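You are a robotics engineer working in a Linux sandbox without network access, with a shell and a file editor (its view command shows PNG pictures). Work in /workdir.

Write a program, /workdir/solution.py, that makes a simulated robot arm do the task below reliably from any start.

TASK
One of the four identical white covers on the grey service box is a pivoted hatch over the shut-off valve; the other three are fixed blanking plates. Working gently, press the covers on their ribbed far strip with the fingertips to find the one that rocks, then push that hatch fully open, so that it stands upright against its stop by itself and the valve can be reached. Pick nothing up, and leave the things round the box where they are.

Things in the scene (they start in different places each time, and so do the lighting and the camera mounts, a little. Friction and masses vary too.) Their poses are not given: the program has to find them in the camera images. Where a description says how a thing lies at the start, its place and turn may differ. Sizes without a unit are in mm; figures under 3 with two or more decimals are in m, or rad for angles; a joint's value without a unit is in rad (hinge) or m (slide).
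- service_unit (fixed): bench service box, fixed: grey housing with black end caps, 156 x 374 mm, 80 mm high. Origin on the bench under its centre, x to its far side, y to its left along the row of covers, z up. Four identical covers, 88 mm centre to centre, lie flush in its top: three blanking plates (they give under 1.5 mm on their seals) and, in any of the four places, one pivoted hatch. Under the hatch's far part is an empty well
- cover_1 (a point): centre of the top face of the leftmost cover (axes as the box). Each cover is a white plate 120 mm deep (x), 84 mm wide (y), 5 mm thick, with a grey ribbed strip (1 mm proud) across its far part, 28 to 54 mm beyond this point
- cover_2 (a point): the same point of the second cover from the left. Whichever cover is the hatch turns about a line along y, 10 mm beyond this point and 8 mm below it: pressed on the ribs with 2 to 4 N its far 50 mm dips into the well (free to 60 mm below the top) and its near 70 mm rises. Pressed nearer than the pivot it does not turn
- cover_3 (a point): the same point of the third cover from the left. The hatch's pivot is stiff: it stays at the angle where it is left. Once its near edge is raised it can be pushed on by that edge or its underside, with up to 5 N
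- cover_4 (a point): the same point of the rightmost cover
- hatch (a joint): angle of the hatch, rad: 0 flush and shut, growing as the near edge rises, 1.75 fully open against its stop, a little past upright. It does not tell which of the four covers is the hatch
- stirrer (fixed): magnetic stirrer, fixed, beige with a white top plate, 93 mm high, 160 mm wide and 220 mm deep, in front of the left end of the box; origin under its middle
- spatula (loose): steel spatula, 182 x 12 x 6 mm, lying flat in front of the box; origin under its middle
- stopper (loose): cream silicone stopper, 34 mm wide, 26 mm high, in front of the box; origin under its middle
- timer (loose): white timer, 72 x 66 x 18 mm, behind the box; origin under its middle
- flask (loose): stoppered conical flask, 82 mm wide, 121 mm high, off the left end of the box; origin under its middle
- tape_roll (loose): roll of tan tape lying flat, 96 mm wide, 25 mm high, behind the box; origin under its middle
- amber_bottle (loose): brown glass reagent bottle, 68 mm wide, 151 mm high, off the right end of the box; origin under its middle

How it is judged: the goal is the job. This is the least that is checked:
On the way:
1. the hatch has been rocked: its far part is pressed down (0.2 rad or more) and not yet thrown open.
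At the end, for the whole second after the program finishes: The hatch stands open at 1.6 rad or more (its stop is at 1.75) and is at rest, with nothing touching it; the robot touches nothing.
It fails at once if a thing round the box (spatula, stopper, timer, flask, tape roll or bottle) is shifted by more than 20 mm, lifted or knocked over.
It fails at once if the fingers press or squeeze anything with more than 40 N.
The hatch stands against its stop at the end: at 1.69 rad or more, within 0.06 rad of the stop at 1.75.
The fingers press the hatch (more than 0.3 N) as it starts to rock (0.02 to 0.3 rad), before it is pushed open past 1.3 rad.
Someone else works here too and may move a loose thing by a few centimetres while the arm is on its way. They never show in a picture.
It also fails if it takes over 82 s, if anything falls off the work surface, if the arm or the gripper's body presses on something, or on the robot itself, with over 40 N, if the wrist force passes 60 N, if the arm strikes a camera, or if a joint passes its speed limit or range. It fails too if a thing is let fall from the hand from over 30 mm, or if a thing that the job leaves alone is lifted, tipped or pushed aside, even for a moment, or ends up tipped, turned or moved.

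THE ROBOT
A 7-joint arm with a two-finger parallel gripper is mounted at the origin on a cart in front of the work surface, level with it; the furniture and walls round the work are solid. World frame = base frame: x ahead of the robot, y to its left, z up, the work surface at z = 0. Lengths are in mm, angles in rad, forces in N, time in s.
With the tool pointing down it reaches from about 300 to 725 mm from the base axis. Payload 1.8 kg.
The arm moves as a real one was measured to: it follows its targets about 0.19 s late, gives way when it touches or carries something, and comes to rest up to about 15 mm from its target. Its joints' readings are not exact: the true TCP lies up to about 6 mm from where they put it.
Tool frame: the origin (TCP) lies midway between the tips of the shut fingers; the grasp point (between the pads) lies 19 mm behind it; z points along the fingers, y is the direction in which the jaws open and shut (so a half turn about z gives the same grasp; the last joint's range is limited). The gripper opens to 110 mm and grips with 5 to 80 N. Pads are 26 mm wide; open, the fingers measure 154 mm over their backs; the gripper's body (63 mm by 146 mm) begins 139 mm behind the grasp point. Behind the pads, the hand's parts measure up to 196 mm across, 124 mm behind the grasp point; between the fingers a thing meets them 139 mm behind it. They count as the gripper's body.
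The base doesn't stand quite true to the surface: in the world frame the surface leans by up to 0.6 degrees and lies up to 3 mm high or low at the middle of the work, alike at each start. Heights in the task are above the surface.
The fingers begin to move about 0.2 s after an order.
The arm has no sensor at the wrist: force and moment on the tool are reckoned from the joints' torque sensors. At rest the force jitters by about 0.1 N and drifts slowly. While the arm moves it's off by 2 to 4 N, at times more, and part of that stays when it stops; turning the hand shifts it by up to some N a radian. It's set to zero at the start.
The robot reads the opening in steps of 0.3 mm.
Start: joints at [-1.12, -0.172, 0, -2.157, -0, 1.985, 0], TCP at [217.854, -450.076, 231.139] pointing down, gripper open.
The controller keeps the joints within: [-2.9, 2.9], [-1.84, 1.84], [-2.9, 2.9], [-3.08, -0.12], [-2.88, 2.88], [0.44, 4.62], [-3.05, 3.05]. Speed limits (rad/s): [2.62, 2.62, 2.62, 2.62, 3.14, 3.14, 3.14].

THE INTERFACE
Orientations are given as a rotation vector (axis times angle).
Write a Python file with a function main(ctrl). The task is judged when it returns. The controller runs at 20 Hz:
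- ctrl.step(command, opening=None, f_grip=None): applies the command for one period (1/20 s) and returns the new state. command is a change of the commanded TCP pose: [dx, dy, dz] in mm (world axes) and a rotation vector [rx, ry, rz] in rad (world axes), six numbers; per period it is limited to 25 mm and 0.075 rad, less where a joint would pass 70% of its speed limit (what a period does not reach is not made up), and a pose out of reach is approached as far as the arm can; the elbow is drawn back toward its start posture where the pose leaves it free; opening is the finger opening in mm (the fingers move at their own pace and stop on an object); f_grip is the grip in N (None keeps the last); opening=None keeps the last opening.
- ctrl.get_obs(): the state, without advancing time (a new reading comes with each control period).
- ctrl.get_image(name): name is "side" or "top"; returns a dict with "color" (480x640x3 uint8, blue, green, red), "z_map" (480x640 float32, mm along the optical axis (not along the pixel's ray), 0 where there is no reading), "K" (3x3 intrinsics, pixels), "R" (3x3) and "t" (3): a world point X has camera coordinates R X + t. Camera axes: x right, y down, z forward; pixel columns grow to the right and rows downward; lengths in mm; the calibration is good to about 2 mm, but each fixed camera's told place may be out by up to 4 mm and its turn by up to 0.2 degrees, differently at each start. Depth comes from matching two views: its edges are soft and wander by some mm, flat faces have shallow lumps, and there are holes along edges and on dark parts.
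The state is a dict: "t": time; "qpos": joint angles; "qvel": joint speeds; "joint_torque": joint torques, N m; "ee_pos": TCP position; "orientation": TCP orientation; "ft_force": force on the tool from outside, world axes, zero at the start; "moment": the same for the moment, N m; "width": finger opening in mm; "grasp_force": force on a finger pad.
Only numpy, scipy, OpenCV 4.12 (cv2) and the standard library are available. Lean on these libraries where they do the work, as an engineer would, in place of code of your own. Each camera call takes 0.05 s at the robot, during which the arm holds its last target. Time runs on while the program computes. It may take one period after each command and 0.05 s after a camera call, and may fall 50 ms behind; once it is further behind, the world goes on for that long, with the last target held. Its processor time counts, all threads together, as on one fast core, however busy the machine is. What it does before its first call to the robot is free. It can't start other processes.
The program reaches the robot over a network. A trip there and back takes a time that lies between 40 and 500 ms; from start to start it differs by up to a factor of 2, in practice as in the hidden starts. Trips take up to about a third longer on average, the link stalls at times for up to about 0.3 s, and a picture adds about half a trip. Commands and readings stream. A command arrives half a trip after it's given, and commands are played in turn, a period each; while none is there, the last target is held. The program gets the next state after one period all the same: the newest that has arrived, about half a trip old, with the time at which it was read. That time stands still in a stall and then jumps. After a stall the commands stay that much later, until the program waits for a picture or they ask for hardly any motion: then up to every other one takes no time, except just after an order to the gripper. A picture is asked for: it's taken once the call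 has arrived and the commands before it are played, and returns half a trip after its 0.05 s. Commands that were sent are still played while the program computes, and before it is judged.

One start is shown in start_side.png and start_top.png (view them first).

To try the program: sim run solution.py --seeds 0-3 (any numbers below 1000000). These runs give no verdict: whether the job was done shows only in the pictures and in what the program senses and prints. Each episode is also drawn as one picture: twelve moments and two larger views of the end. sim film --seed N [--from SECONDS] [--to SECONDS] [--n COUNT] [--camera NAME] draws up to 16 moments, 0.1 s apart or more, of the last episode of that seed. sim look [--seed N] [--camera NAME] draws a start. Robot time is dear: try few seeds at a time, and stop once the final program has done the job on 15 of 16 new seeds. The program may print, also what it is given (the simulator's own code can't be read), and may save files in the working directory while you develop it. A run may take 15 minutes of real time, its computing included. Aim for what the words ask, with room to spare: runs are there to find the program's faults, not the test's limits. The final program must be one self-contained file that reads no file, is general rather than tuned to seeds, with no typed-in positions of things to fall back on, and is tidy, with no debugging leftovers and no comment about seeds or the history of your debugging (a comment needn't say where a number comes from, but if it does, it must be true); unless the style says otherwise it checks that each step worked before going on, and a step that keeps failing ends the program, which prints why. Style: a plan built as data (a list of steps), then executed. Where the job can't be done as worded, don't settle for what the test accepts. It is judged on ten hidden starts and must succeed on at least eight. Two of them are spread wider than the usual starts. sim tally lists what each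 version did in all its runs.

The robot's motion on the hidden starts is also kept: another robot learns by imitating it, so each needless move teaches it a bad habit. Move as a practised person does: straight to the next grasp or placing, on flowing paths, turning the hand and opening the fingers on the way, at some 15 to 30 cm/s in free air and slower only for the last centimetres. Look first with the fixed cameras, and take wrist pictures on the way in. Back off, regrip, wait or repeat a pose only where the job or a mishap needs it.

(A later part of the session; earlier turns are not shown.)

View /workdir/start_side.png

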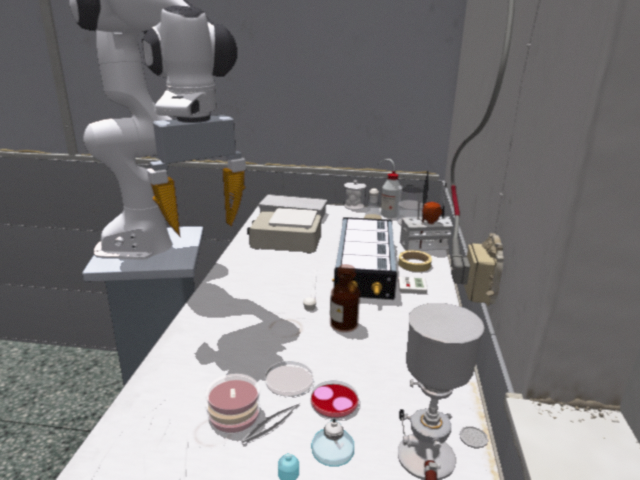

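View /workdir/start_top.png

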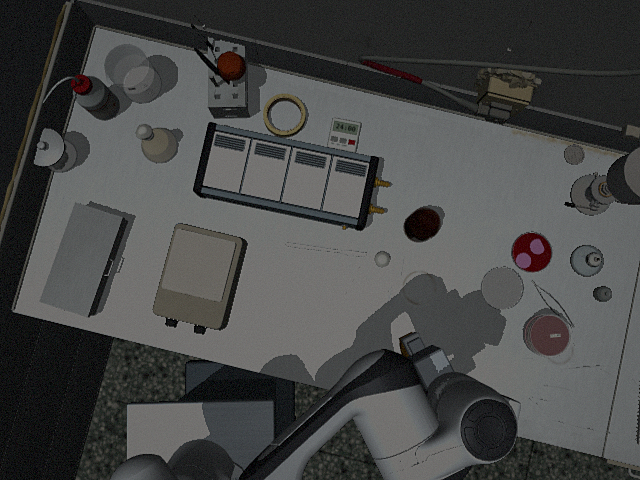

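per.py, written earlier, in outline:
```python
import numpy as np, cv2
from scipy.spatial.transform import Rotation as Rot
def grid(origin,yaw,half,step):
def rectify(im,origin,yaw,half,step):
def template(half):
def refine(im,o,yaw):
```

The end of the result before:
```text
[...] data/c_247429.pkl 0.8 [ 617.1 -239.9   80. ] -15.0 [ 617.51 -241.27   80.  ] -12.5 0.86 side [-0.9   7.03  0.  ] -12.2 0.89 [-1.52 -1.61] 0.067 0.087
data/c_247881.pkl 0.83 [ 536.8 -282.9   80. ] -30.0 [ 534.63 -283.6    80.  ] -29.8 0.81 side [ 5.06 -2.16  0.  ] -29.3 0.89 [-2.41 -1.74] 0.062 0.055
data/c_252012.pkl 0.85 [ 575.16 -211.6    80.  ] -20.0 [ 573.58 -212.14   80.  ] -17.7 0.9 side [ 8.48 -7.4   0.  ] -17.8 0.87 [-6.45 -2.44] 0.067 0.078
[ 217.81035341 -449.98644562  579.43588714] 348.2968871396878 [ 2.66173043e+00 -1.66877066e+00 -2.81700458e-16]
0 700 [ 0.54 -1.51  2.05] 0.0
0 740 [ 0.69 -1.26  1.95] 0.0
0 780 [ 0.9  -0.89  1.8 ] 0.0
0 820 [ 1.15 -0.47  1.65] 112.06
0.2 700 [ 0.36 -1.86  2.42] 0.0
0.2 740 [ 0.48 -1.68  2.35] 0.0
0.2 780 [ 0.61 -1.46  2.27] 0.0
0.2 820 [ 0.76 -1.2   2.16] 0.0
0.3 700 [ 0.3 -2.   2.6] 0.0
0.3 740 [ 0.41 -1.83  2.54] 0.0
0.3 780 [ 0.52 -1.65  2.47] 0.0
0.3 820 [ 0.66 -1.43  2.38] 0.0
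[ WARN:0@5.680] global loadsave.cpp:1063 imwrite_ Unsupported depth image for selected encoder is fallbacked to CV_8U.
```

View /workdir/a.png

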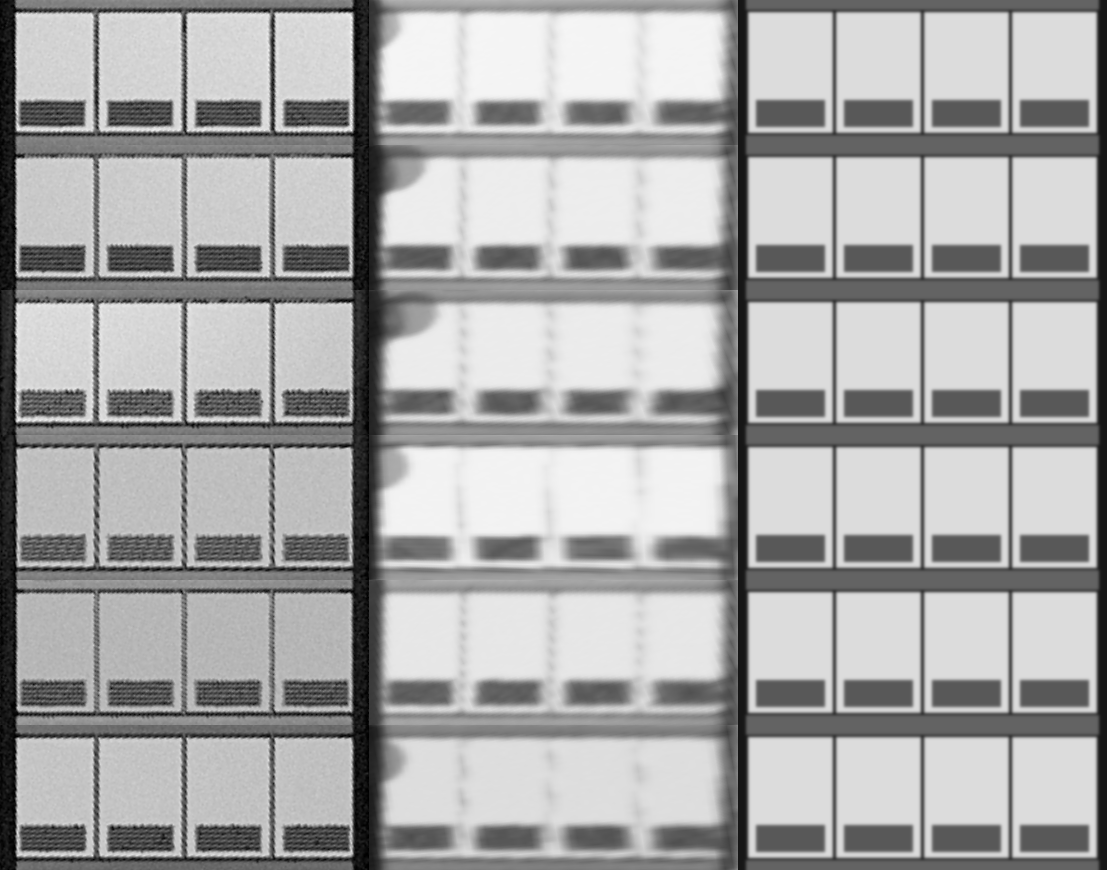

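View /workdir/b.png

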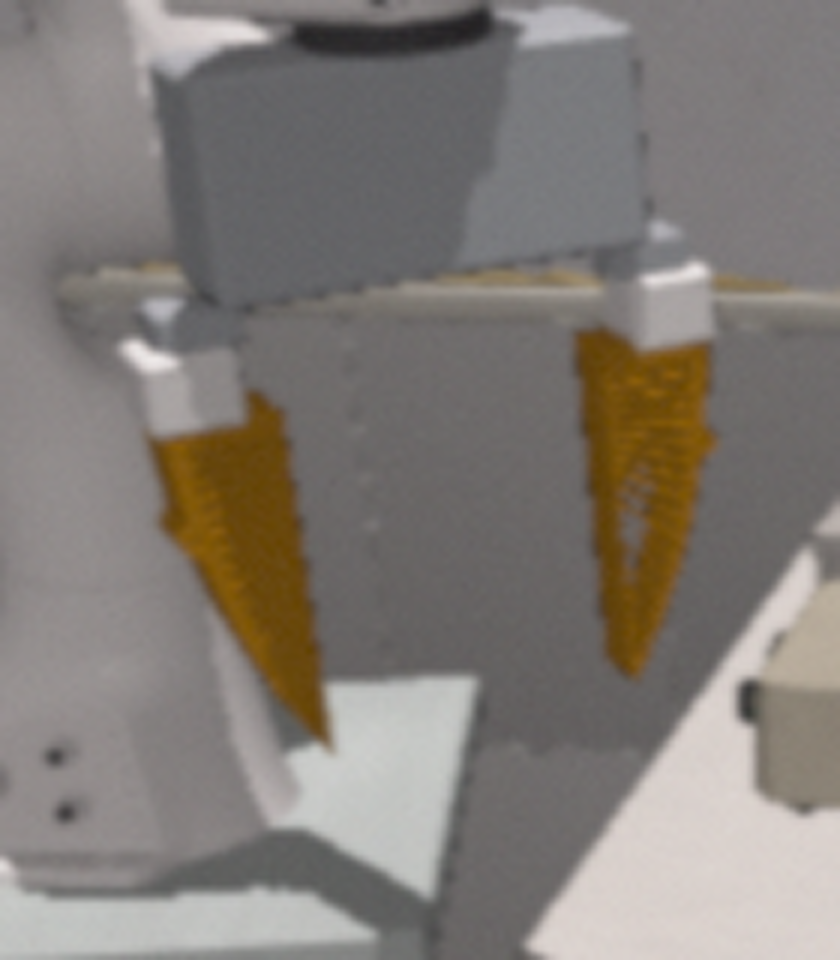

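```bash
cd /workdir; sed '/^if __name__/,$d' per.py > e1.py; cat >> e1.py <<'E'
import pickle
def main(ctrl):
    o=ctrl.get_obs();top=ctrl.get_image('top');side=ctrl.get_image('side')
    s,c,y=coarse(top);c,y,_=refine(top,c,y);c2,y2,_=refine(side,c,y)
    B=Rot.from_euler('z',y);c=c+B.apply([B.inv().apply(c2-c)[0]/2,0,0])
    S=dict(p=o['ee_pos'].copy(),R=Rot.from_rotvec(o['orientation']),o=o);log=[];ims=[]
    Rg=B*Rot.from_euler('y',-.2)*Rot.from_euler('x',np.pi)
    def step(p,R):
        S['o']=o=ctrl.step(np.r_[p-S['p'],(R*S['R'].inv()).as_rotvec()],opening=0,f_grip=20);S['p']=p;S['R']=R
        log.append(np.r_[o['t'],B.inv().apply(p-c),B.inv().apply(o['ee_pos']-c),B.inv().apply(o['ft_force']),(Rot.from_rotvec(o['orientation'])*R.inv()).as_rotvec(),o['width'],o['qpos']])
    def go(b,T,lin=False):
        p0,R0=S['p'],S['R'];p1=c+B.apply(b);n=int(T*20)
        for i in range(1,n+1):
            u=i/n;u=u if lin else u**3*(10-15*u+6*u*u)
            step(p0+(p1-p0)*u,Rot.from_rotvec((Rg*R0.inv()).as_rotvec()*u)*R0)
    def hold(T):
        for i in range(int(T*20)):step(S['p'],S['R'])
    def pic(): ims.append((len(log),ctrl.get_image('side'),ctrl.get_image('top')))
    go([40,-132,110],2.2)
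    for yy in(-132,-44,44,132):
        go([40,yy,25],1);hold(.8);pic();f0=log[-1][9];z=25;e=log[-1][1:4]-log[-1][4:7]
        while z>-40 and log[-1][9]-f0<12:
            z-=1;step(c+B.apply([40+e[0]*min(1,(25-z)/10),yy,z]),Rg)
        hold(.6);pic();go([40,yy,30],.8)
    hold(.5);pic()
    pickle.dump((np.array(log),ims,c,y,top,side),open('/workdir/data/e1_%d.pkl'%abs(top['t'][0]*1000),'wb'))
E
sim run e1.py --seeds 1; cat > pl.py <<'E'
import pickle,sys,numpy as np
np.set_printoptions(precision=1,suppress=True,linewidth=200)
L=pickle.load(open(sys.argv[1],'rb'))[0]
for r in L[::int(sys.argv[2])]:print('%.2f'%r[0],r[1:4],r[4:7],r[7:10],r[10:13]*1000,round(r[13]))
E
python3 pl.py data/e1_252012.pkl 2
```

```text
seed 1: ran (31.33 s, 0.27 s of it while the program computed)
  peaks (forces smoothed over 0.04 s; joint_speed as a share of its limit): {'wrist_N': 17.57, 'joint_speed': 0.15}
seed 1 drawn, picture: /workdir/pics/film_7_1.png
1 run
0.56 [-270.1 -335.4  152. ] [-270.1 -335.4  152.1] [-0.1  0.1  0.1] [-0.   0.  -0.1] 110
0.66 [-269.2 -334.8  151.9] [-270.1 -335.4  152.1] [-0.   0.1  0. ] [ 0.4  0.4 -2.3] 110
0.76 [-266.3 -332.9  151.5] [-270.1 -335.4  152. ] [-0.2  0.1 -0. ] [ 1.6  1.9 -9.9] 110
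0.86 [-260.4 -329.   150.7] [-270.  -335.3  152.1] [-0.4 -0.1  0.1] [  4.1   4.8 -25. ] 96
0.96 [-251.1 -322.9  149.5] [-269.3 -334.6  152. ] [-1.2  0.5  0. ] [  8.    9.8 -47.3] 58
1.06 [-238.  -314.3  147.7] [-266.9 -332.3  152. ] [-0.8 -0.8  0.7] [ 13.1  17.  -74.3] 17
1.16 [-221.4 -303.4  145.4] [-261.6 -327.6  152.1] [-0.1  0.4  0. ] [  18.5   25.9 -102.6] 2
1.26 [-201.5 -290.4  142.7] [-252.  -321.3  152.5] [-0.3  1.2  0.7] [  19.9   34.2 -128.4] 1
1.36 [-178.9 -275.6  139.7] [-238.2 -313.   152.1] [-1.1  0.4  1.4] [  18.8   41.2 -151.1] 1
1.46 [-154.2 -259.4  136.3] [-220.5 -301.6  150.4] [-1.3  1.1 -0. ] [  18.6   45.3 -170.2] 1
1.56 [-128.3 -242.4  132.8] [-199.7 -287.7  147.3] [0.8 2.6 1. ] [  18.5   47.3 -184.8] 1
1.66 [-101.9 -225.   129.2] [-177.2 -271.5  143. ] [ 0.3  1.7 -0.2] [  17.8   48.  -194. ] 1
1.76 [ -75.9 -208.   125.7] [-154.  -253.8  138.1] [-0.3  1.4  0.3] [  16.7   48.2 -197.4] 1
1.86 [ -51.2 -191.8  122.4] [-129.7 -235.6  133.9] [-0.9  2.7  0.7] [  14.9   47.5 -194.8] 1
1.96 [ -28.6 -177.   119.3] [-104.7 -217.9  130.7] [0.1 3.9 1. ] [  12.4   45.1 -186.3] 1
2.06 [  -8.7 -164.   116.6] [ -79.9 -200.5  127.8] [ 0.5  2.8 -0.8] [  10.9   40.6 -172.6] 1
2.16 [   7.9 -153.1  114.4] [ -56.2 -184.   124.9] [-0.7  3.9 -0.6] [  10.7   35.  -154.2] 1
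2.26 [  20.9 -144.5  112.6] [ -34.4 -168.8  121.9] [1.1 6.2 0.2] [  11.5   28.7 -132.3] 1
2.36 [  30.3 -138.4  111.3] [ -15.4 -155.7  119. ] [1.  5.  0.2] [  12.6   22.4 -108. ] 1
2.46 [  36.2 -134.5  110.5] [   0.5 -144.9  116.3] [-0.1  4.4 -0.2] [ 13.4  16.6 -83. ] 1
2.56 [  39.1 -132.6  110.1] [  13.1 -136.8  114.1] [0.4 5.4 0.7] [ 13.7  11.6 -59.2] 1
2.66 [  40. -132.  110.] [  22.3 -131.2  112.3] [0.2 4.6 0.3] [ 13.6   7.6 -38.8] 1
2.76 [  40.  -132.   109.9] [  28.3 -127.7  111.2] [ 0.   5.1 -0.2] [ 13.6   5.  -24.2] 1
2.86 [  40.  -132.   107.7] [  31.7 -126.1  110.7] [-0.4  5.4  0.1] [ 13.4   3.5 -16.2] 1
2.96 [  40.  -132.   101.2] [  33.1 -126.2  110.7] [-1.3  4.9  0.6] [ 12.3   3.  -12.9] 1
3.06 [  40. -132.   90.] [  33.2 -127.   110.4] [-1.   5.2  1.3] [ 11.1   3.6 -11.8] 1
3.16 [  40.  -132.    75.4] [  33.8 -128.   108.8] [-0.7  5.4  1.3] [ 10.    3.6 -11.4] 1
3.26 [  40.  -132.    59.6] [  35.8 -128.7  104.1] [0.3 5.2 1.7] [  8.9   1.7 -11.3] 1
3.36 [  40. -132.   45.] [  38.  -129.1   94. ] [-0.9  5.3  2.1] [  8.2  -0.7 -11.3] 1
3.46 [  40.  -132.    33.8] [  39.  -129.1   78.9] [0.1 4.6 2.7] [  8.9  -1.5 -11.4] 1
3.56 [  40.  -132.    27.3] [  39.1 -128.9   61.6] [0.8 6.2 0.1] [ 10.8  -0.5 -11.4] 1
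3.66 [  40.  -132.    25.1] [  38.8 -128.5   45.5] [-0.2  4.9 -0.4] [ 13.1   1.4 -11.3] 1
3.76 [  40. -132.   25.] [  38.3 -128.3   33.4] [-0.5  6.5 -2.2] [ 15.    3.7 -11. ] 1
3.86 [  40. -132.   25.] [  38.2 -128.3   26.7] [-0.8  5.8 -0.9] [ 15.9   5.6 -10.7] 1
3.96 [  40. -132.   25.] [  38.3 -128.5   24.9] [-0.5  5.8  0.7] [ 15.2   6.5 -10.3] 1
4.06 [  40. -132.   25.] [  38.6 -128.8   25. ] [-0.9  5.8  0.9] [ 13.6   6.1 -10. ] 1
4.16 [  40. -132.   25.] [  38.7 -129.    25. ] [-0.8  6.   0.6] [12.3  6.3 -9.6] 1
4.26 [  40. -132.   25.] [  38.7 -129.2   24.9] [-0.7  5.8  0.4] [11.3  6.9 -9.2] 1
4.36 [  40. -132.   25.] [  38.6 -129.5   24.8] [-1.4  6.1  0.2] [10.4  7.5 -9. ] 1
4.46 [  40. -132.   25.] [  38.6 -129.7   24.7] [-1.3  5.5  0.1] [ 9.5  8.1 -8.7] 1
4.92 [  40.1 -132.    24. ] [  38.4 -130.4   24.5] [-1.2  5.6  0.2] [ 6.7  9.9 -7.8] 1
5.02 [  40.4 -132.    22. ] [  38.4 -130.4   24.5] [-1.2  5.5  0.3] [ 6.6  9.9 -7.7] 1
5.12 [  40.7 -132.    20. ] [  38.4 -130.5   24.5] [-1.2  5.7  0.5] [ 6.3  9.9 -7.7] 1
5.22 [  41. -132.   18.] [  38.5 -130.7   24.5] [-1.2  6.   0.8] [ 5.5  9.9 -7.6] 1
5.32 [  41.3 -132.    16. ] [  38.6 -131.    24.5] [-1.2  6.2  1.2] [ 4.6  9.9 -7.5] 1
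5.42 [  41.5 -132.    14. ] [  38.9 -131.1   23.9] [-0.9  5.7  1.5] [ 3.6  9.8 -7.3] 1
5.52 [  41.5 -132.    12. ] [  39.1 -131.2   22.3] [-0.8  5.5  1.7] [ 2.9  9.9 -7.1] 1
5.62 [  41.5 -132.    10. ] [  39.3 -131.2   20.2] [-1.5  5.   1.4] [ 2.4 10.2 -6.8] 1
5.72 [  41.5 -132.     8. ] [  39.4 -131.4   17.8] [-1.3  4.6  1.4] [ 2.1 10.7 -6.7] 1
5.82 [  41.5 -132.     6. ] [  39.4 -131.5   15.5] [-0.6  4.2  1.5] [ 1.8 11.1 -6.4] 1
5.92 [  41.5 -132.     4. ] [  39.4 -131.6   13.4] [-1.2  4.7  1.7] [ 1.4 11.6 -6.2] 1
6.02 [  41.5 -132.     2. ] [  39.4 -131.8   11.4] [-1.6  4.5  1.3] [ 0.9 11.9 -6. ] 1
6.12 [  41.5 -132.     0. ] [  39.4 -131.9    9.6] [-1.   4.6  1.3] [ 0.4 12.1 -5.8] 1
6.22 [  41.5 -132.    -2. ] [  39.4 -132.     7.7] [-1.7  4.6  1.4] [ 0.  12.3 -5.6] 1
6.32 [  41.5 -132.    -4. ] [  39.4 -132.1    5.7] [-2.4  5.   1. ] [-0.4 12.6 -5.4] 1
6.42 [  41.5 -132.    -6. ] [  39.4 -132.2    3.7] [-2.3  4.7  1.3] [-0.8 12.9 -5.1] 1
6.52 [  41.5 -132.    -8. ] [  39.6 -132.2    2.4] [-1.9  5.1  3.6] [-1.5 12.6 -4.9] 1
6.62 [  41.5 -132.   -10. ] [  39.6 -132.2    2.3] [-2.   5.4  4. ] [-1.9 12.8 -4.6] 1
6.72 [  41.5 -132.   -12. ] [  39.6 -132.2    2.1] [-2.2  5.6  4.8] [-2.5 12.6 -4.5] 1
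6.82 [  41.5 -132.   -14. ] [  39.6 -132.2    1.8] [-2.4  5.9  6. ] [-3.1 12.  -4.4] 1
6.92 [  41.5 -132.   -16. ] [  39.6 -132.2    1.5] [-2.8  6.2  7. ] [-3.5 11.4 -4.4] 1
7.02 [  41.5 -132.   -18. ] [  39.6 -132.2    1.2] [-2.7  6.4  8.7] [-3.8 10.9 -4.4] 1
7.12 [  41.5 -132.   -20. ] [  39.7 -132.2    1.1] [-3.4  6.2  9.9] [-4.  10.4 -4.3] 1
7.22 [  41.5 -132.   -22. ] [  39.7 -132.2    0.9] [-4.   6.3 11.2] [-4.1 10.1 -4.3] 1
7.32 [  41.5 -132.   -23. ] [  39.7 -132.2    0.8] [-4.7  6.2 12.7] [-4.2  9.7 -4.4] 1
7.42 [  41.5 -132.   -23. ] [  39.7 -132.2    0.6] [-5.4  6.2 13.9] [-4.3  9.3 -4.3] 1
7.52 [  41.5 -132.   -23. ] [  39.7 -132.2    0.6] [-5.9  6.3 14.6] [-4.3  9.1 -4.4] 1
7.62 [  41.5 -132.   -23. ] [  39.7 -132.2    0.6] [-6.   6.4 14.6] [-4.2  9.1 -4.3] 1
7.72 [  41.5 -132.   -23. ] [  39.7 -132.2    0.5] [-5.8  6.3 14.8] [-4.2  9.1 -4.3] 1
7.82 [  41.5 -132.   -23. ] [  39.7 -132.2    0.5] [-5.9  6.3 15. ] [-4.2  9.1 -4.3] 1
8.28 [  41.5 -132.   -22.9] [  39.7 -132.2    0.5] [-6.   6.3 15.3] [-4.1  9.1 -4.3] 1
8.38 [  41.4 -132.   -20.4] [  39.7 -132.2    0.5] [-6.   6.3 15.4] [-4.1  9.  -4.3] 1
8.47 [  41.2 -132.   -13.5] [  39.7 -132.2    0.5] [-5.9  6.3 15.4] [-4.1  9.  -4.3] 1
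8.57 [  40.9 -132.    -2.6] [  39.8 -132.2    0.7] [-5.7  6.1 13.7] [-4.2  8.8 -4.4] 1
8.68 [  40.6 -132.     9.6] [  40.  -132.3    1.2] [-5.   5.9 10. ] [-4.8  8.2 -4.4] 1
8.78 [  40.3 -132.    20.5] [  40.3 -132.4    2.2] [-3.1  6.2  4.9] [-5.9  7.1 -4.3] 1
8.88 [  40.1 -132.    27.4] [  41.2 -132.8    4.6] [-1.1  5.   1.6] [-8.2  4.4 -4.5] 1
8.97 [  40.  -132.    29.9] [  43.3 -133.9    9.5] [-1.2  5.6 -0.1] [-12.9  -1.7  -4.9] 1
9.07 [  40.  -131.9   30. ] [  45.1 -134.9   16.7] [0.9 4.2 0.2] [-17.   -6.8  -5.3] 1
9.18 [  40.  -129.7   29.9] [  45.7 -135.4   23.6] [1.  3.9 1.9] [-19.4  -9.4  -5.3] 1
9.28 [  40.  -122.9   29.5] [  45.8 -135.5   27.9] [-0.5  5.2  1. ] [-20.9 -11.   -5.2] 1
9.38 [  40.  -111.3   28.8] [  46.  -134.7   29.2] [-0.5  4.8  1.4] [-21.4 -11.5  -3.9] 1
9.47 [ 40.  -96.2  28. ] [  46.6 -131.5   29.1] [0.5 4.  1. ] [-21.1 -11.3   0.9] 1
9.57 [ 40.  -79.8  27. ] [  48.  -124.3   28.9] [0.2 5.  2.1] [-20.3 -11.1   9.1] 1
9.68 [ 40.  -64.7  26.2] [  49.3 -111.7   27.6] [1.  4.7 1. ] [-15.9 -10.   12.9] 1
9.78 [ 40.  -53.1  25.5] [ 49.9 -94.7  25.7] [-2.1  3.3  1.5] [-8.9 -7.9 14.4] 1
9.88 [ 40.  -46.3  25.1] [ 49.7 -75.9  24.1] [-1.1  4.6 -0.4] [-1.1 -6.  15.5] 1
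9.97 [ 40.  -44.1  25. ] [ 49.  -59.   23.3] [-0.2  4.4 -0.5] [ 5.7 -4.7 15.9] 1
10.07 [ 40. -44.  25.] [ 48.1 -46.7  23. ] [1.3 5.5 1.4] [10.3 -3.8 15.9] 1
10.18 [ 40. -44.  25.] [ 47.3 -40.2  23.1] [1.9 5.6 1.8] [12.2 -3.2 15.5] 1
10.28 [ 40. -44.  25.] [ 46.6 -38.8  23.3] [1.7 4.5 0.8] [12.8 -3.  14.6] 1
10.38 [ 40. -44.  25.] [ 46.4 -39.4  23.5] [1.7 4.4 1.1] [12.6 -2.9 13.8] 1
10.47 [ 40. -44.  25.] [ 46.3 -39.9  23.4] [1.8 4.9 1.4] [12.4 -2.8 13.1] 1
10.57 [ 40. -44.  25.] [ 46.2 -40.3  23.4] [1.6 5.1 1.3] [12.3 -2.7 12.6] 1
10.68 [ 40. -44.  25.] [ 46.2 -40.6  23.4] [1.7 5.1 1.1] [12.2 -2.6 12.2] 1
10.78 [ 40. -44.  25.] [ 46.1 -40.8  23.4] [1.8 4.9 1.3] [12.1 -2.6 11.8] 1
11.23 [ 39.4 -44.   24. ] [ 46.1 -41.6  23.4] [2.2 5.4 0.9] [11.8 -2.4 10.7] 1
11.33 [ 38.2 -44.   22. ] [ 46.  -41.5  23.4] [2.2 5.5 0.9] [11.8 -2.4 10.8] 1
11.43 [ 36.9 -44.   20. ] [ 45.8 -41.5  23.1] [2.2 5.2 1.1] [11.9 -1.9 10.8] 1
11.53 [ 35.7 -44.   18. ] [ 44.5 -41.5  21.8] [2.7 4.8 1.3] [12.8  0.5 10.7] 1
11.63 [ 34.5 -44.   16. ] [ 42.5 -41.5  19.8] [1.6 4.9 0.6] [13.9  3.8 10.4] 1
11.73 [ 33.9 -44.   14. ] [ 40.9 -41.7  17.7] [ 1.6  4.7 -0.1] [14.1  5.4 10. ] 1
11.83 [ 33.9 -44.   12. ] [ 39.6 -41.8  15.5] [0.9 3.6 0.6] [13.9  6.   9.6] 1
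11.93 [ 33.9 -44.   10. ] [ 38.4 -41.8  13.4] [1.3 3.7 0.4] [13.6  6.4  9.3] 1
12.03 [ 33.9 -44.    8. ] [ 37.4 -41.9  11.7] [1.6 3.5 0.6] [13.3  6.6  9.1] 1
12.13 [ 33.9 -44.    6. ] [ 36.7 -41.9  10.4] [1.4 3.6 0.9] [12.8  6.6  9. ] 1
12.23 [ 33.9 -44.    4. ] [ 36.1 -41.9   9.3] [0.7 4.2 1.2] [12.3  6.4  9. ] 1
12.33 [ 33.9 -44.    2. ] [ 35.5 -41.9   8.2] [1.2 3.8 1.7] [11.9  6.3  8.9] 1
12.43 [ 33.9 -44.    0. ] [ 34.9 -41.9   7. ] [0.4 3.4 2.3] [11.4  6.2  8.9] 1
12.53 [ 33.9 -44.   -2. ] [ 34.2 -41.9   5.8] [0.3 4.3 2.7] [11.   6.1  8.7] 1
12.63 [ 33.9 -44.   -4. ] [ 33.5 -41.9   4.6] [-0.2  4.9  3.1] [10.6  6.   8.6] 1
12.73 [ 33.9 -44.   -6. ] [ 33.5 -41.9   3.7] [-0.6  5.   4.6] [9.6 4.6 8.6] 1
12.83 [ 33.9 -44.   -8. ] [ 33.7 -41.9   3.4] [-1.3  4.9  5.4] [8.9 3.6 8.7] 1
12.93 [ 33.9 -44.  -10. ] [ 33.7 -41.9   3.2] [-1.6  5.3  6.1] [8.5 3.2 8.7] 1
13.03 [ 33.9 -44.  -12. ] [ 33.7 -41.9   3. ] [-1.9  4.9  7.7] [8.  2.6 8.8] 1
13.13 [ 33.9 -44.  -14. ] [ 33.8 -41.9   2.8] [-2.2  4.9  8.5] [7.5 2.  8.8] 1
13.23 [ 33.9 -44.  -16. ] [ 33.9 -41.9   2.5] [-2.4  5.   8.8] [6.7 0.9 8.9] 1
13.33 [ 33.9 -44.  -18. ] [ 34.2 -41.9   2.1] [-1.8  5.4  9.1] [ 5.7 -0.9  8.9] 1
13.43 [ 33.9 -44.  -20. ] [ 34.7 -41.9   1.4] [-1.6  5.4  9.8] [ 4.6 -2.7  9. ] 1
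13.53 [ 33.9 -44.  -22. ] [ 35.3 -41.9   0.4] [-1.1  5.8  9.8] [ 3.6 -4.5  9. ] 1
13.63 [ 33.9 -44.  -24. ] [ 36.  -41.9  -0.8] [-0.9  5.4  9.1] [ 2.7 -6.2  9.1] 1
13.73 [ 33.9 -44.  -26. ] [ 37.  -41.9  -2.4] [-0.7  6.2  8.2] [ 1.7 -8.2  9.1] 1
13.83 [ 33.9 -44.  -28. ] [ 38.1 -42.   -4.3] [0.6 6.4 6.7] [  0.5 -10.5   9.1] 1
13.93 [ 33.9 -44.  -30. ] [ 39.3 -42.2  -6.6] [0.3 6.2 5. ] [ -0.7 -12.8   8.9] 1
14.03 [ 33.9 -44.  -32. ] [ 40.3 -42.3  -9.5] [0.9 5.8 5.4] [ -1.5 -14.5   8.7] 1
14.13 [ 33.9 -44.  -34. ] [ 40.8 -42.4 -12.7] [1.5 5.7 4.8] [ -1.9 -15.    8.5] 1
14.23 [ 33.9 -44.  -36. ] [ 41.  -42.5 -16.1] [2.3 6.3 4.4] [ -1.6 -14.4   8.2] 1
14.33 [ 33.9 -44.  -38. ] [ 40.8 -42.6 -19.5] [1.4 5.  3.8] [ -1.  -13.    7.9] 1
14.43 [ 33.9 -44.  -40. ] [ 40.4 -42.7 -22.9] [0.9 5.  2.1] [ -0.2 -11.2   7.7] 1
14.53 [ 33.9 -44.  -40. ] [ 40.  -42.7 -26.1] [1.1 5.3 2. ] [ 0.6 -9.4  7.4] 1
14.63 [ 33.9 -44.  -40. ] [ 40.  -42.7 -28.7] [1.8 6.  2.3] [ 0.8 -8.9  7.4] 1
14.73 [ 33.9 -44.  -40. ] [ 40.3 -42.7 -30.2] [2.3 5.7 3. ] [ 0.4 -9.4  7.4] 1
14.83 [ 33.9 -44.  -40. ] [ 40.4 -42.7 -30.6] [2.2 5.7 2.8] [ 0.3 -9.5  7.4] 1
14.93 [ 33.9 -44.  -40. ] [ 40.4 -42.7 -30.6] [1.9 5.7 2.7] [ 0.2 -9.5  7.5] 1
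15.03 [ 33.9 -44.  -40. ] [ 40.4 -42.7 -30.6] [2.  5.6 2.7] [ 0.1 -9.4  7.5] 1
15.49 [ 34.  -44.  -38.9] [ 40.4 -42.7 -30.6] [2.1 5.5 2.7] [-0.1 -9.3  7.5] 1
15.59 [ 34.5 -44.  -32.8] [ 40.4 -42.7 -30.6] [2.1 5.5 2.7] [-0.  -9.3  7.6] 1
15.69 [ 35.6 -44.  -20.7] [ 40.4 -42.7 -30.6] [2.1 5.5 2.6] [-0.1 -9.3  7.6] 1
15.79 [ 36.9 -44.   -5. ] [ 40.5 -42.7 -30.5] [1.8 5.4 0.7] [-0.2 -9.5  7.6] 1
15.89 [ 38.3 -44.   10.7] [ 41.  -42.9 -29.3] [-1.   5.1 -0.8] [ -1.2 -11.1   7.6] 1
15.99 [ 39.4 -44.   22.8] [ 42.  -43.2 -23.2] [-1.3  4.1 -0.6] [ -2.6 -13.5   7.6] 1
16.09 [ 39.9 -44.   28.9] [ 43.2 -43.4 -10.6] [0.4 3.5 0.8] [ -2.5 -13.2   8.2] 1
16.19 [ 40. -44.  30.] [ 45.2 -43.5   6. ] [-0.8  4.5  1.1] [ -3.4 -15.1   9.1] 1
16.29 [ 40.  -43.2  30. ] [ 46.8 -43.6  21. ] [-0.1  5.4  2. ] [ -5.3 -18.9   9.9] 1
16.39 [ 40.  -38.9  29.7] [ 47.4 -43.6  30. ] [0.1 3.9 1.6] [ -7.1 -22.2  10.4] 1
16.49 [ 40.  -29.6  29.2] [ 47.2 -43.4  32.5] [-0.1  4.   1.6] [ -7.6 -23.   10.8] 1
16.59 [ 40.  -16.1  28.4] [ 46.9 -41.8  32.2] [-0.3  3.9  1.4] [ -6.7 -21.8  12.2] 1
16.69 [40.   0.  27.5] [ 47.3 -36.9  32.1] [-0.6  2.9  2. ] [ -4.9 -21.9  11.9] 1
16.79 [40.  16.1 26.6] [ 47.7 -26.9  31.7] [0.3 2.6 0.9] [ -1.3 -22.1  10.9] 1
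16.89 [40.  29.6 25.8] [ 47.8 -12.3  30.8] [0.4 3.4 0.6] [  1.6 -20.6  11.1] 1
16.99 [40.  38.9 25.3] [47.4  5.2 29.6] [-0.1  3.7  1.4] [  4.1 -18.4  12.2] 1
17.09 [40.  43.2 25. ] [46.8 22.9 28.6] [0.1 5.1 0.3] [  6.3 -16.5  13.6] 1
17.19 [40. 44. 25.] [46.  37.3 28. ] [-0.3  7.6  0.4] [  7.7 -15.3  14.7] 1
17.29 [40. 44. 25.] [45.5 46.2 27.6] [-0.1  5.1  1.5] [  8.4 -14.6  15. ] 1
17.39 [40. 44. 25.] [45.3 49.4 27.5] [0.8 5.4 0.2] [  8.5 -14.3  14.5] 1
17.49 [40. 44. 25.] [45.3 49.3 27.5] [0.9 4.8 0.5] [  8.4 -14.3  13.6] 1
17.59 [40. 44. 25.] [45.3 48.7 27.5] [0.8 5.  0.5] [  8.3 -14.2  12.9] 1
17.69 [40. 44. 25.] [45.3 48.4 27.5] [0.5 5.1 0.1] [  8.1 -14.2  12.4] 1
17.79 [40. 44. 25.] [45.3 48.1 27.5] [0.3 5.6 0.5] [  8.  -14.2  12. ] 1
17.89 [40. 44. 25.] [45.3 47.9 27.5] [0.3 5.7 0.7] [  8.  -14.1  11.7] 1
17.99 [40. 44. 25.] [45.3 47.7 27.5] [-0.   5.6  0.6] [  7.9 -14.1  11.4] 1
18.45 [38.9 44.  23. ] [45.3 47.  27.5] [0.2 5.  1. ] [  7.7 -14.1  10.5] 1
18.55 [37.9 44.  21. ] [45.3 47.1 27.4] [0.3 4.9 1.1] [  7.7 -13.9  10.5] 1
18.65 [36.8 44.  19. ] [44.6 47.  26.8] [0.9 5.  1.4] [  8.  -12.7  10.4] 1
18.75 [35.8 44.  17. ] [43.  46.8 25.2] [1.5 4.4 0.7] [ 8.8 -9.7 10.2] 1
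18.85 [34.7 44.  15. ] [40.9 46.6 23.1] [1.6 4.3 1. ] [ 9.8 -5.6 10.1] 1
18.95 [34.7 44.  13. ] [38.6 46.4 20.9] [1.7 3.2 1.2] [10.7 -1.3 10.1] 1
19.05 [34.7 44.  11. ] [36.4 46.4 18.8] [1.5 3.4 0.6] [11.7  2.8 10.1] 1
19.15 [34.7 44.   9. ] [34.7 46.3 17.1] [0.8 3.2 1.1] [12.4  6.  10.1] 1
19.25 [34.7 44.   7. ] [33.8 46.2 15.8] [1.1 3.6 1.7] [12.4  6.9 10.1] 1
19.35 [34.7 44.   5. ] [33.4 46.1 14.5] [1.8 4.2 1. ] [12.2  6.9 10.1] 1
19.45 [34.7 44.   3. ] [33.2 46.1 12.8] [1.7 3.4 0.9] [11.9  6.7 10.1] 1
19.55 [34.7 44.   1. ] [33.1 46.  10.8] [1.6 3.6 0.9] [11.8  6.7 10. ] 1
19.65 [34.7 44.  -1. ] [33.1 46.   8.7] [0.5 3.9 1.3] [11.7  6.8 10. ] 1
19.75 [34.7 44.  -3. ] [33.1 46.   6.6] [-0.   3.1  0.7] [11.7  6.9 10. ] 1
19.85 [34.7 44.  -5. ] [33.2 45.9  4.5] [0.4 2.9 0.5] [11.6  7.   9.9] 1
19.95 [34.7 44.  -7. ] [33.4 46.   3.2] [-0.6  3.2  3.4] [11.3  6.5 10. ] 1
20.05 [34.7 44.  -9. ] [33.4 46.   3.1] [-1.   3.1  3.7] [11.1  6.4 10.1] 1
20.15 [ 34.7  44.  -11. ] [33.4 46.   2.9] [-1.1  3.3  4.2] [10.7  6.  10.2] 1
20.25 [ 34.7  44.  -13. ] [33.4 46.   2.6] [-1.7  3.1  5.4] [10.3  5.1 10.2] 1
20.35 [ 34.7  44.  -15. ] [33.4 46.   2.3] [-2.2  3.4  6.2] [ 9.9  4.3 10.3] 1
20.45 [ 34.7  44.  -17. ] [33.5 46.   2. ] [-2.5  3.5  7.3] [ 9.5  3.6 10.3] 1
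20.55 [ 34.7  44.  -19. ] [33.5 46.   1.9] [-2.9  3.4  9. ] [ 9.2  3.2 10.4] 1
20.65 [ 34.7  44.  -21. ] [33.5 46.   1.7] [-3.3  3.1 10.5] [ 9.   2.7 10.5] 1
20.75 [ 34.7  44.  -23. ] [33.5 46.   1.6] [-4.2  2.8 12.2] [ 8.7  2.3 10.6] 1
20.85 [ 34.7  44.  -24. ] [33.5 46.   1.4] [-4.8  2.7 13.4] [ 8.4  1.9 10.6] 1
20.95 [ 34.7  44.  -24. ] [33.5 46.   1.3] [-5.4  2.8 14.7] [ 8.2  1.6 10.6] 1
21.05 [ 34.7  44.  -24. ] [33.6 46.   1.2] [-5.6  2.8 15.5] [ 8.   1.4 10.7] 1
21.15 [ 34.7  44.  -24. ] [33.5 46.   1.2] [-5.6  2.8 15.4] [ 7.9  1.5 10.7] 1
21.25 [ 34.7  44.  -24. ] [33.5 46.   1.2] [-5.4  2.8 15.4] [ 7.8  1.5 10.8] 1
21.35 [ 34.7  44.  -24. ] [33.5 46.   1.2] [-5.6  2.9 15.5] [ 7.7  1.5 10.8] 1
21.80 [ 34.7  44.  -23.9] [33.5 46.   1.2] [-5.6  2.9 15.7] [ 7.4  1.6 11. ] 1
21.90 [ 35.   44.  -21.4] [33.5 46.   1.2] [-5.5  3.  15.7] [ 7.4  1.6 10.9] 1
22.00 [ 35.6  44.  -14.3] [33.5 46.   1.2] [-5.5  2.9 15.7] [ 7.4  1.6 10.9] 1
22.10 [36.7 44.  -3.3] [33.6 46.   1.4] [-5.4  3.  14.5] [ 7.2  1.4 11. ] 1
22.20 [38.  44.   9.3] [33.8 46.   1.8] [-4.6  2.8 10.6] [ 7.   0.8 11. ] 1
22.30 [39.  44.  20.3] [34.1 46.   2.7] [-2.7  3.1  6.1] [ 6.5 -0.4 11. ] 1
22.40 [39.7 44.  27.4] [35.8 45.9  4.9] [-0.3  3.8  0.8] [ 5.3 -4.3 10.9] 1
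22.50 [40.  44.  29.9] [40.2 45.8  9.6] [-0.1  4.4  1.3] [  2.8 -12.3  10.6] 1
22.60 [40.  44.1 30. ] [43.7 45.6 16.4] [-1.1  5.8  1.4] [  1.3 -16.7  10.3] 1
22.70 [40.  46.3 29.9] [45.8 45.5 23.2] [0.4 5.7 1.1] [  0.2 -19.5  10.1] 1
22.80 [40.  53.1 29.5] [46.7 45.6 27.5] [0.8 5.5 1.8] [ -0.6 -21.7  10.2] 1
22.90 [40.  64.7 28.8] [46.7 46.3 28.8] [1.  5.3 2. ] [ -0.8 -22.2  11.3] 1
23.00 [40.  79.8 28. ] [46.4 49.3 28.7] [-0.7  4.5  2.1] [  0.2 -21.8  12. ] 1
23.10 [40.  96.2 27. ] [46.  56.7 28.6] [-0.4  5.   1.9] [  2.8 -22.2  11.3] 1
23.20 [ 40.  111.3  26.2] [45.3 68.8 28.6] [1.2 5.5 1.3] [  4.3 -22.5  11.2] 1
23.30 [ 40.  122.9  25.5] [44.  84.8 28.6] [0.4 4.3 2.3] [  5.4 -22.7  12. ] 1
23.40 [ 40.  129.7  25.1] [ 42.2 102.6  28.5] [0.4 4.6 0.2] [  6.9 -22.9  13.6] 1
23.50 [ 40.  131.9  25. ] [ 40.4 118.6  28.3] [-0.7  6.4  1.6] [  8.3 -22.9  15. ] 1
23.60 [ 40. 132.  25.] [ 39.4 130.2  28. ] [-0.1  6.4  0.8] [  9.3 -22.9  15.8] 1
23.70 [ 40. 132.  25.] [ 39.2 136.   27.5] [1.2 6.2 0.7] [  9.7 -22.8  15.6] 1
23.80 [ 40. 132.  25.] [ 39.5 137.2  27.2] [0.9 4.7 0.6] [  9.8 -22.7  14.8] 1
23.90 [ 40. 132.  25.] [ 39.9 136.7  27. ] [1.1 4.7 0.5] [  9.7 -22.5  14. ] 1
24.00 [ 40. 132.  25.] [ 40.1 136.3  26.9] [0.9 5.2 0.5] [  9.5 -22.4  13.4] 1
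24.10 [ 40. 132.  25.] [ 40.2 136.   26.9] [0.6 4.5 0.3] [  9.4 -22.4  13. ] 1
24.20 [ 40. 132.  25.] [ 40.3 135.8  27. ] [0.6 4.9 0.6] [  9.3 -22.4  12.6] 1
24.30 [ 40. 132.  25.] [ 40.3 135.6  27. ] [0.4 4.9 0.7] [  9.2 -22.5  12.4] 1
24.76 [ 40. 132.  24.] [ 40.4 134.8  27. ] [0.4 5.3 0.6] [  9.  -22.4  11.4] 1
24.86 [ 39.9 132.   22. ] [ 40.4 134.9  27. ] [0.4 5.2 0.7] [  9.  -22.4  11.4] 1
24.96 [ 39.8 132.   20. ] [ 40.4 134.8  26.8] [0.5 5.6 0.4] [  9.  -22.2  11.3] 1
25.06 [ 39.8 132.   18. ] [ 40.1 134.7  25.9] [0.5 5.3 0.4] [  9.2 -20.9  11.2] 1
25.16 [ 39.7 132.   16. ] [ 39.6 134.4  24.3] [0.8 5.7 1.3] [  9.4 -18.3  11. ] 1
25.26 [ 39.7 132.   14. ] [ 38.9 134.2  22.1] [0.3 6.3 1.7] [  9.7 -15.1  10.9] 1
25.36 [ 39.7 132.   12. ] [ 38.1 134.   19.9] [0.5 6.4 1. ] [  9.9 -11.8  10.8] 1
25.46 [ 39.7 132.   10. ] [ 37.4 133.8  17.8] [0.5 5.5 1.3] [10.2 -8.5 10.8] 1
25.56 [ 39.7 132.    8. ] [ 36.7 133.6  15.8] [0.5 5.5 0.5] [10.4 -5.6 10.8] 1
25.66 [ 39.7 132.    6. ] [ 36.  133.5  13.9] [0.7 5.5 0.9] [10.6 -2.6 10.8] 1
25.76 [ 39.7 132.    4. ] [ 35.3 133.3  12. ] [1.5 6.  1. ] [10.8  0.3 10.7] 1
25.86 [ 39.7 132.    2. ] [ 34.6 133.1  10. ] [0.8 6.2 0.9] [11.   3.2 10.7] 1
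25.96 [ 39.7 132.    0. ] [ 33.9 132.9   8.1] [1.5 6.1 0.9] [11.2  6.2 10.6] 1
26.06 [ 39.7 132.   -2. ] [ 33.5 132.8   6.2] [1.9 4.8 0.6] [11.4  8.4 10.6] 1
26.16 [ 39.7 132.   -4. ] [ 33.6 132.7   4.4] [-0.3  4.5  1.2] [11.3  9.  10.6] 1
26.26 [ 39.7 132.   -6. ] [ 33.7 132.8   3.5] [-0.7  5.3  3. ] [11.2  8.9 10.7] 1
26.36 [ 39.7 132.   -8. ] [ 33.8 132.8   3.5] [-0.6  5.2  3.2] [10.9  8.8 10.8] 1
26.46 [ 39.7 132.  -10. ] [ 33.8 132.8   3.4] [-1.   4.9  3.9] [10.7  8.8 10.9] 1
26.56 [ 39.7 132.  -12. ] [ 33.8 132.8   3. ] [-1.6  4.7  4.8] [10.5  9.  11. ] 1
26.66 [ 39.7 132.  -14. ] [ 33.9 132.8   2.8] [-1.8  4.6  6. ] [10.3  9.  11.1] 1
26.76 [ 39.7 132.  -16. ] [ 33.9 132.8   2.5] [-2.4  4.3  7. ] [10.2  9.  11.1] 1
26.86 [ 39.7 132.  -18. ] [ 33.9 132.8   2.4] [-2.9  4.3  8.4] [10.   9.1 11.2] 1
26.96 [ 39.7 132.  -20. ] [ 33.9 132.8   2.2] [-3.6  4.2  9.2] [ 9.8  9.1 11.3] 1
27.06 [ 39.7 132.  -22. ] [ 33.9 132.8   2.1] [-4.   4.2 10.2] [ 9.6  9.1 11.4] 1
27.16 [ 39.7 132.  -24. ] [ 33.9 132.8   2. ] [-4.4  3.9 11.3] [ 9.4  9.1 11.4] 1
27.26 [ 39.7 132.  -26. ] [ 33.9 132.8   1.9] [-5.   3.7 12.4] [ 9.2  8.8 11.5] 1
27.36 [ 39.7 132.  -27. ] [ 34.  132.8   1.7] [-5.8  3.8 13.8] [ 9.   8.4 11.5] 1
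27.46 [ 39.7 132.  -27. ] [ 34.  132.8   1.6] [-6.4  3.6 14.9] [ 8.9  8.1 11.5] 1
27.56 [ 39.7 132.  -27. ] [ 34.  132.8   1.5] [-6.7  3.6 15.6] [ 8.7  8.  11.5] 1
27.66 [ 39.7 132.  -27. ] [ 34.  132.8   1.5] [-6.8  3.5 15.6] [ 8.6  8.  11.5] 1
27.76 [ 39.7 132.  -27. ] [ 34.  132.8   1.5] [-6.8  3.6 15.7] [ 8.4  8.  11.5] 1
27.86 [ 39.7 132.  -27. ] [ 34.  132.8   1.6] [-6.7  3.6 15.7] [ 8.3  8.  11.6] 1
28.32 [ 39.7 132.  -26.9] [ 34.  132.8   1.6] [-6.5  3.7 15.7] [ 7.9  8.1 11.7] 1
28.42 [ 39.7 132.  -24.2] [ 34.  132.8   1.5] [-6.6  3.7 15.7] [ 7.9  8.1 11.8] 1
28.52 [ 39.7 132.  -16.7] [ 34.  132.8   1.5] [-6.6  3.7 15.7] [ 7.9  8.1 11.8] 1
28.62 [ 39.8 132.   -5.1] [ 34.  132.8   1.6] [-6.6  3.7 15.5] [ 7.8  8.1 11.8] 1
28.72 [ 39.9 132.    8.1] [ 34.2 132.8   2. ] [-5.7  4.  10.9] [ 7.7  7.4 11.8] 1
28.82 [ 39.9 132.   19.7] [ 34.5 132.9   2.8] [-2.8  4.2  5.3] [ 7.5  6.2 11.8] 1
28.92 [ 40.  132.   27.2] [ 36.  133.    4.9] [-0.1  5.5 -1.3] [ 6.9  2.6 11.7] 1
29.02 [ 40.  132.   29.9] [ 40.1 133.4   9.3] [0.9 6.1 0. ] [ 5.6 -5.9 11.3] 1
29.12 [ 40. 132.  30.] [ 44.2 133.9  16. ] [ 1.4  7.  -0.5] [  4.1 -14.4  11. ] 1
29.22 [ 40. 132.  30.] [ 46.1 134.1  22.7] [0.6 5.6 0.7] [  3.2 -18.4  10.7] 1
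29.32 [ 40. 132.  30.] [ 46.7 134.1  27.1] [-0.9  4.9  1.4] [  2.6 -20.8  10.6] 1
29.42 [ 40. 132.  30.] [ 46.6 134.1  28.6] [-0.7  4.6  1. ] [  2.4 -21.5  10.5] 1
29.52 [ 40. 132.  30.] [ 46.4 134.1  28.6] [-0.6  4.9  1.4] [  2.5 -20.9  10.5] 1
```

View /workdir/pics/film_7_1.png

```bash
cd /workdir; cat > v3.py <<'E'
import pickle,sys,numpy as np,cv2
from per import *
L,ims,c,y,top,side=pickle.load(open(sys.argv[1],'rb'));B=Rot.from_euler('z',y)
cs,ys,_=refine(side,c,y)
out=[]
for i,s,t in ims:
    p=c+B.apply(L[i-1][4:7]);pr=lambda X:(lambda u:u[:2]/u[2])(s['K']@(s['R']@X+s['t']))
    u=pr(p);u0=np.round(u).astype(int)-[35,45];k=6
    I=cv2.resize(s['color'][u0[1]:u0[1]+70,u0[0]:u0[0]+70],None,fx=k,fy=k,interpolation=cv2.INTER_CUBIC)
    for X,col in((p,(0,0,255)),(p+cs-c,(0,255,0))):cv2.circle(I,tuple(((pr(X)-u0+.5)*k).astype(int)),3,col,-1)
    out.append(I)
cv2.imwrite('a.png',np.vstack([np.hstack(out[i:i+3]) for i in(0,3,6)]))
cv2.imwrite('b.png',np.hstack([ims[3][2]['color'],ims[-1][2]['color']]))
E
python3 v3.py data/e1_252012.pkl
```

View /workdir/a.png

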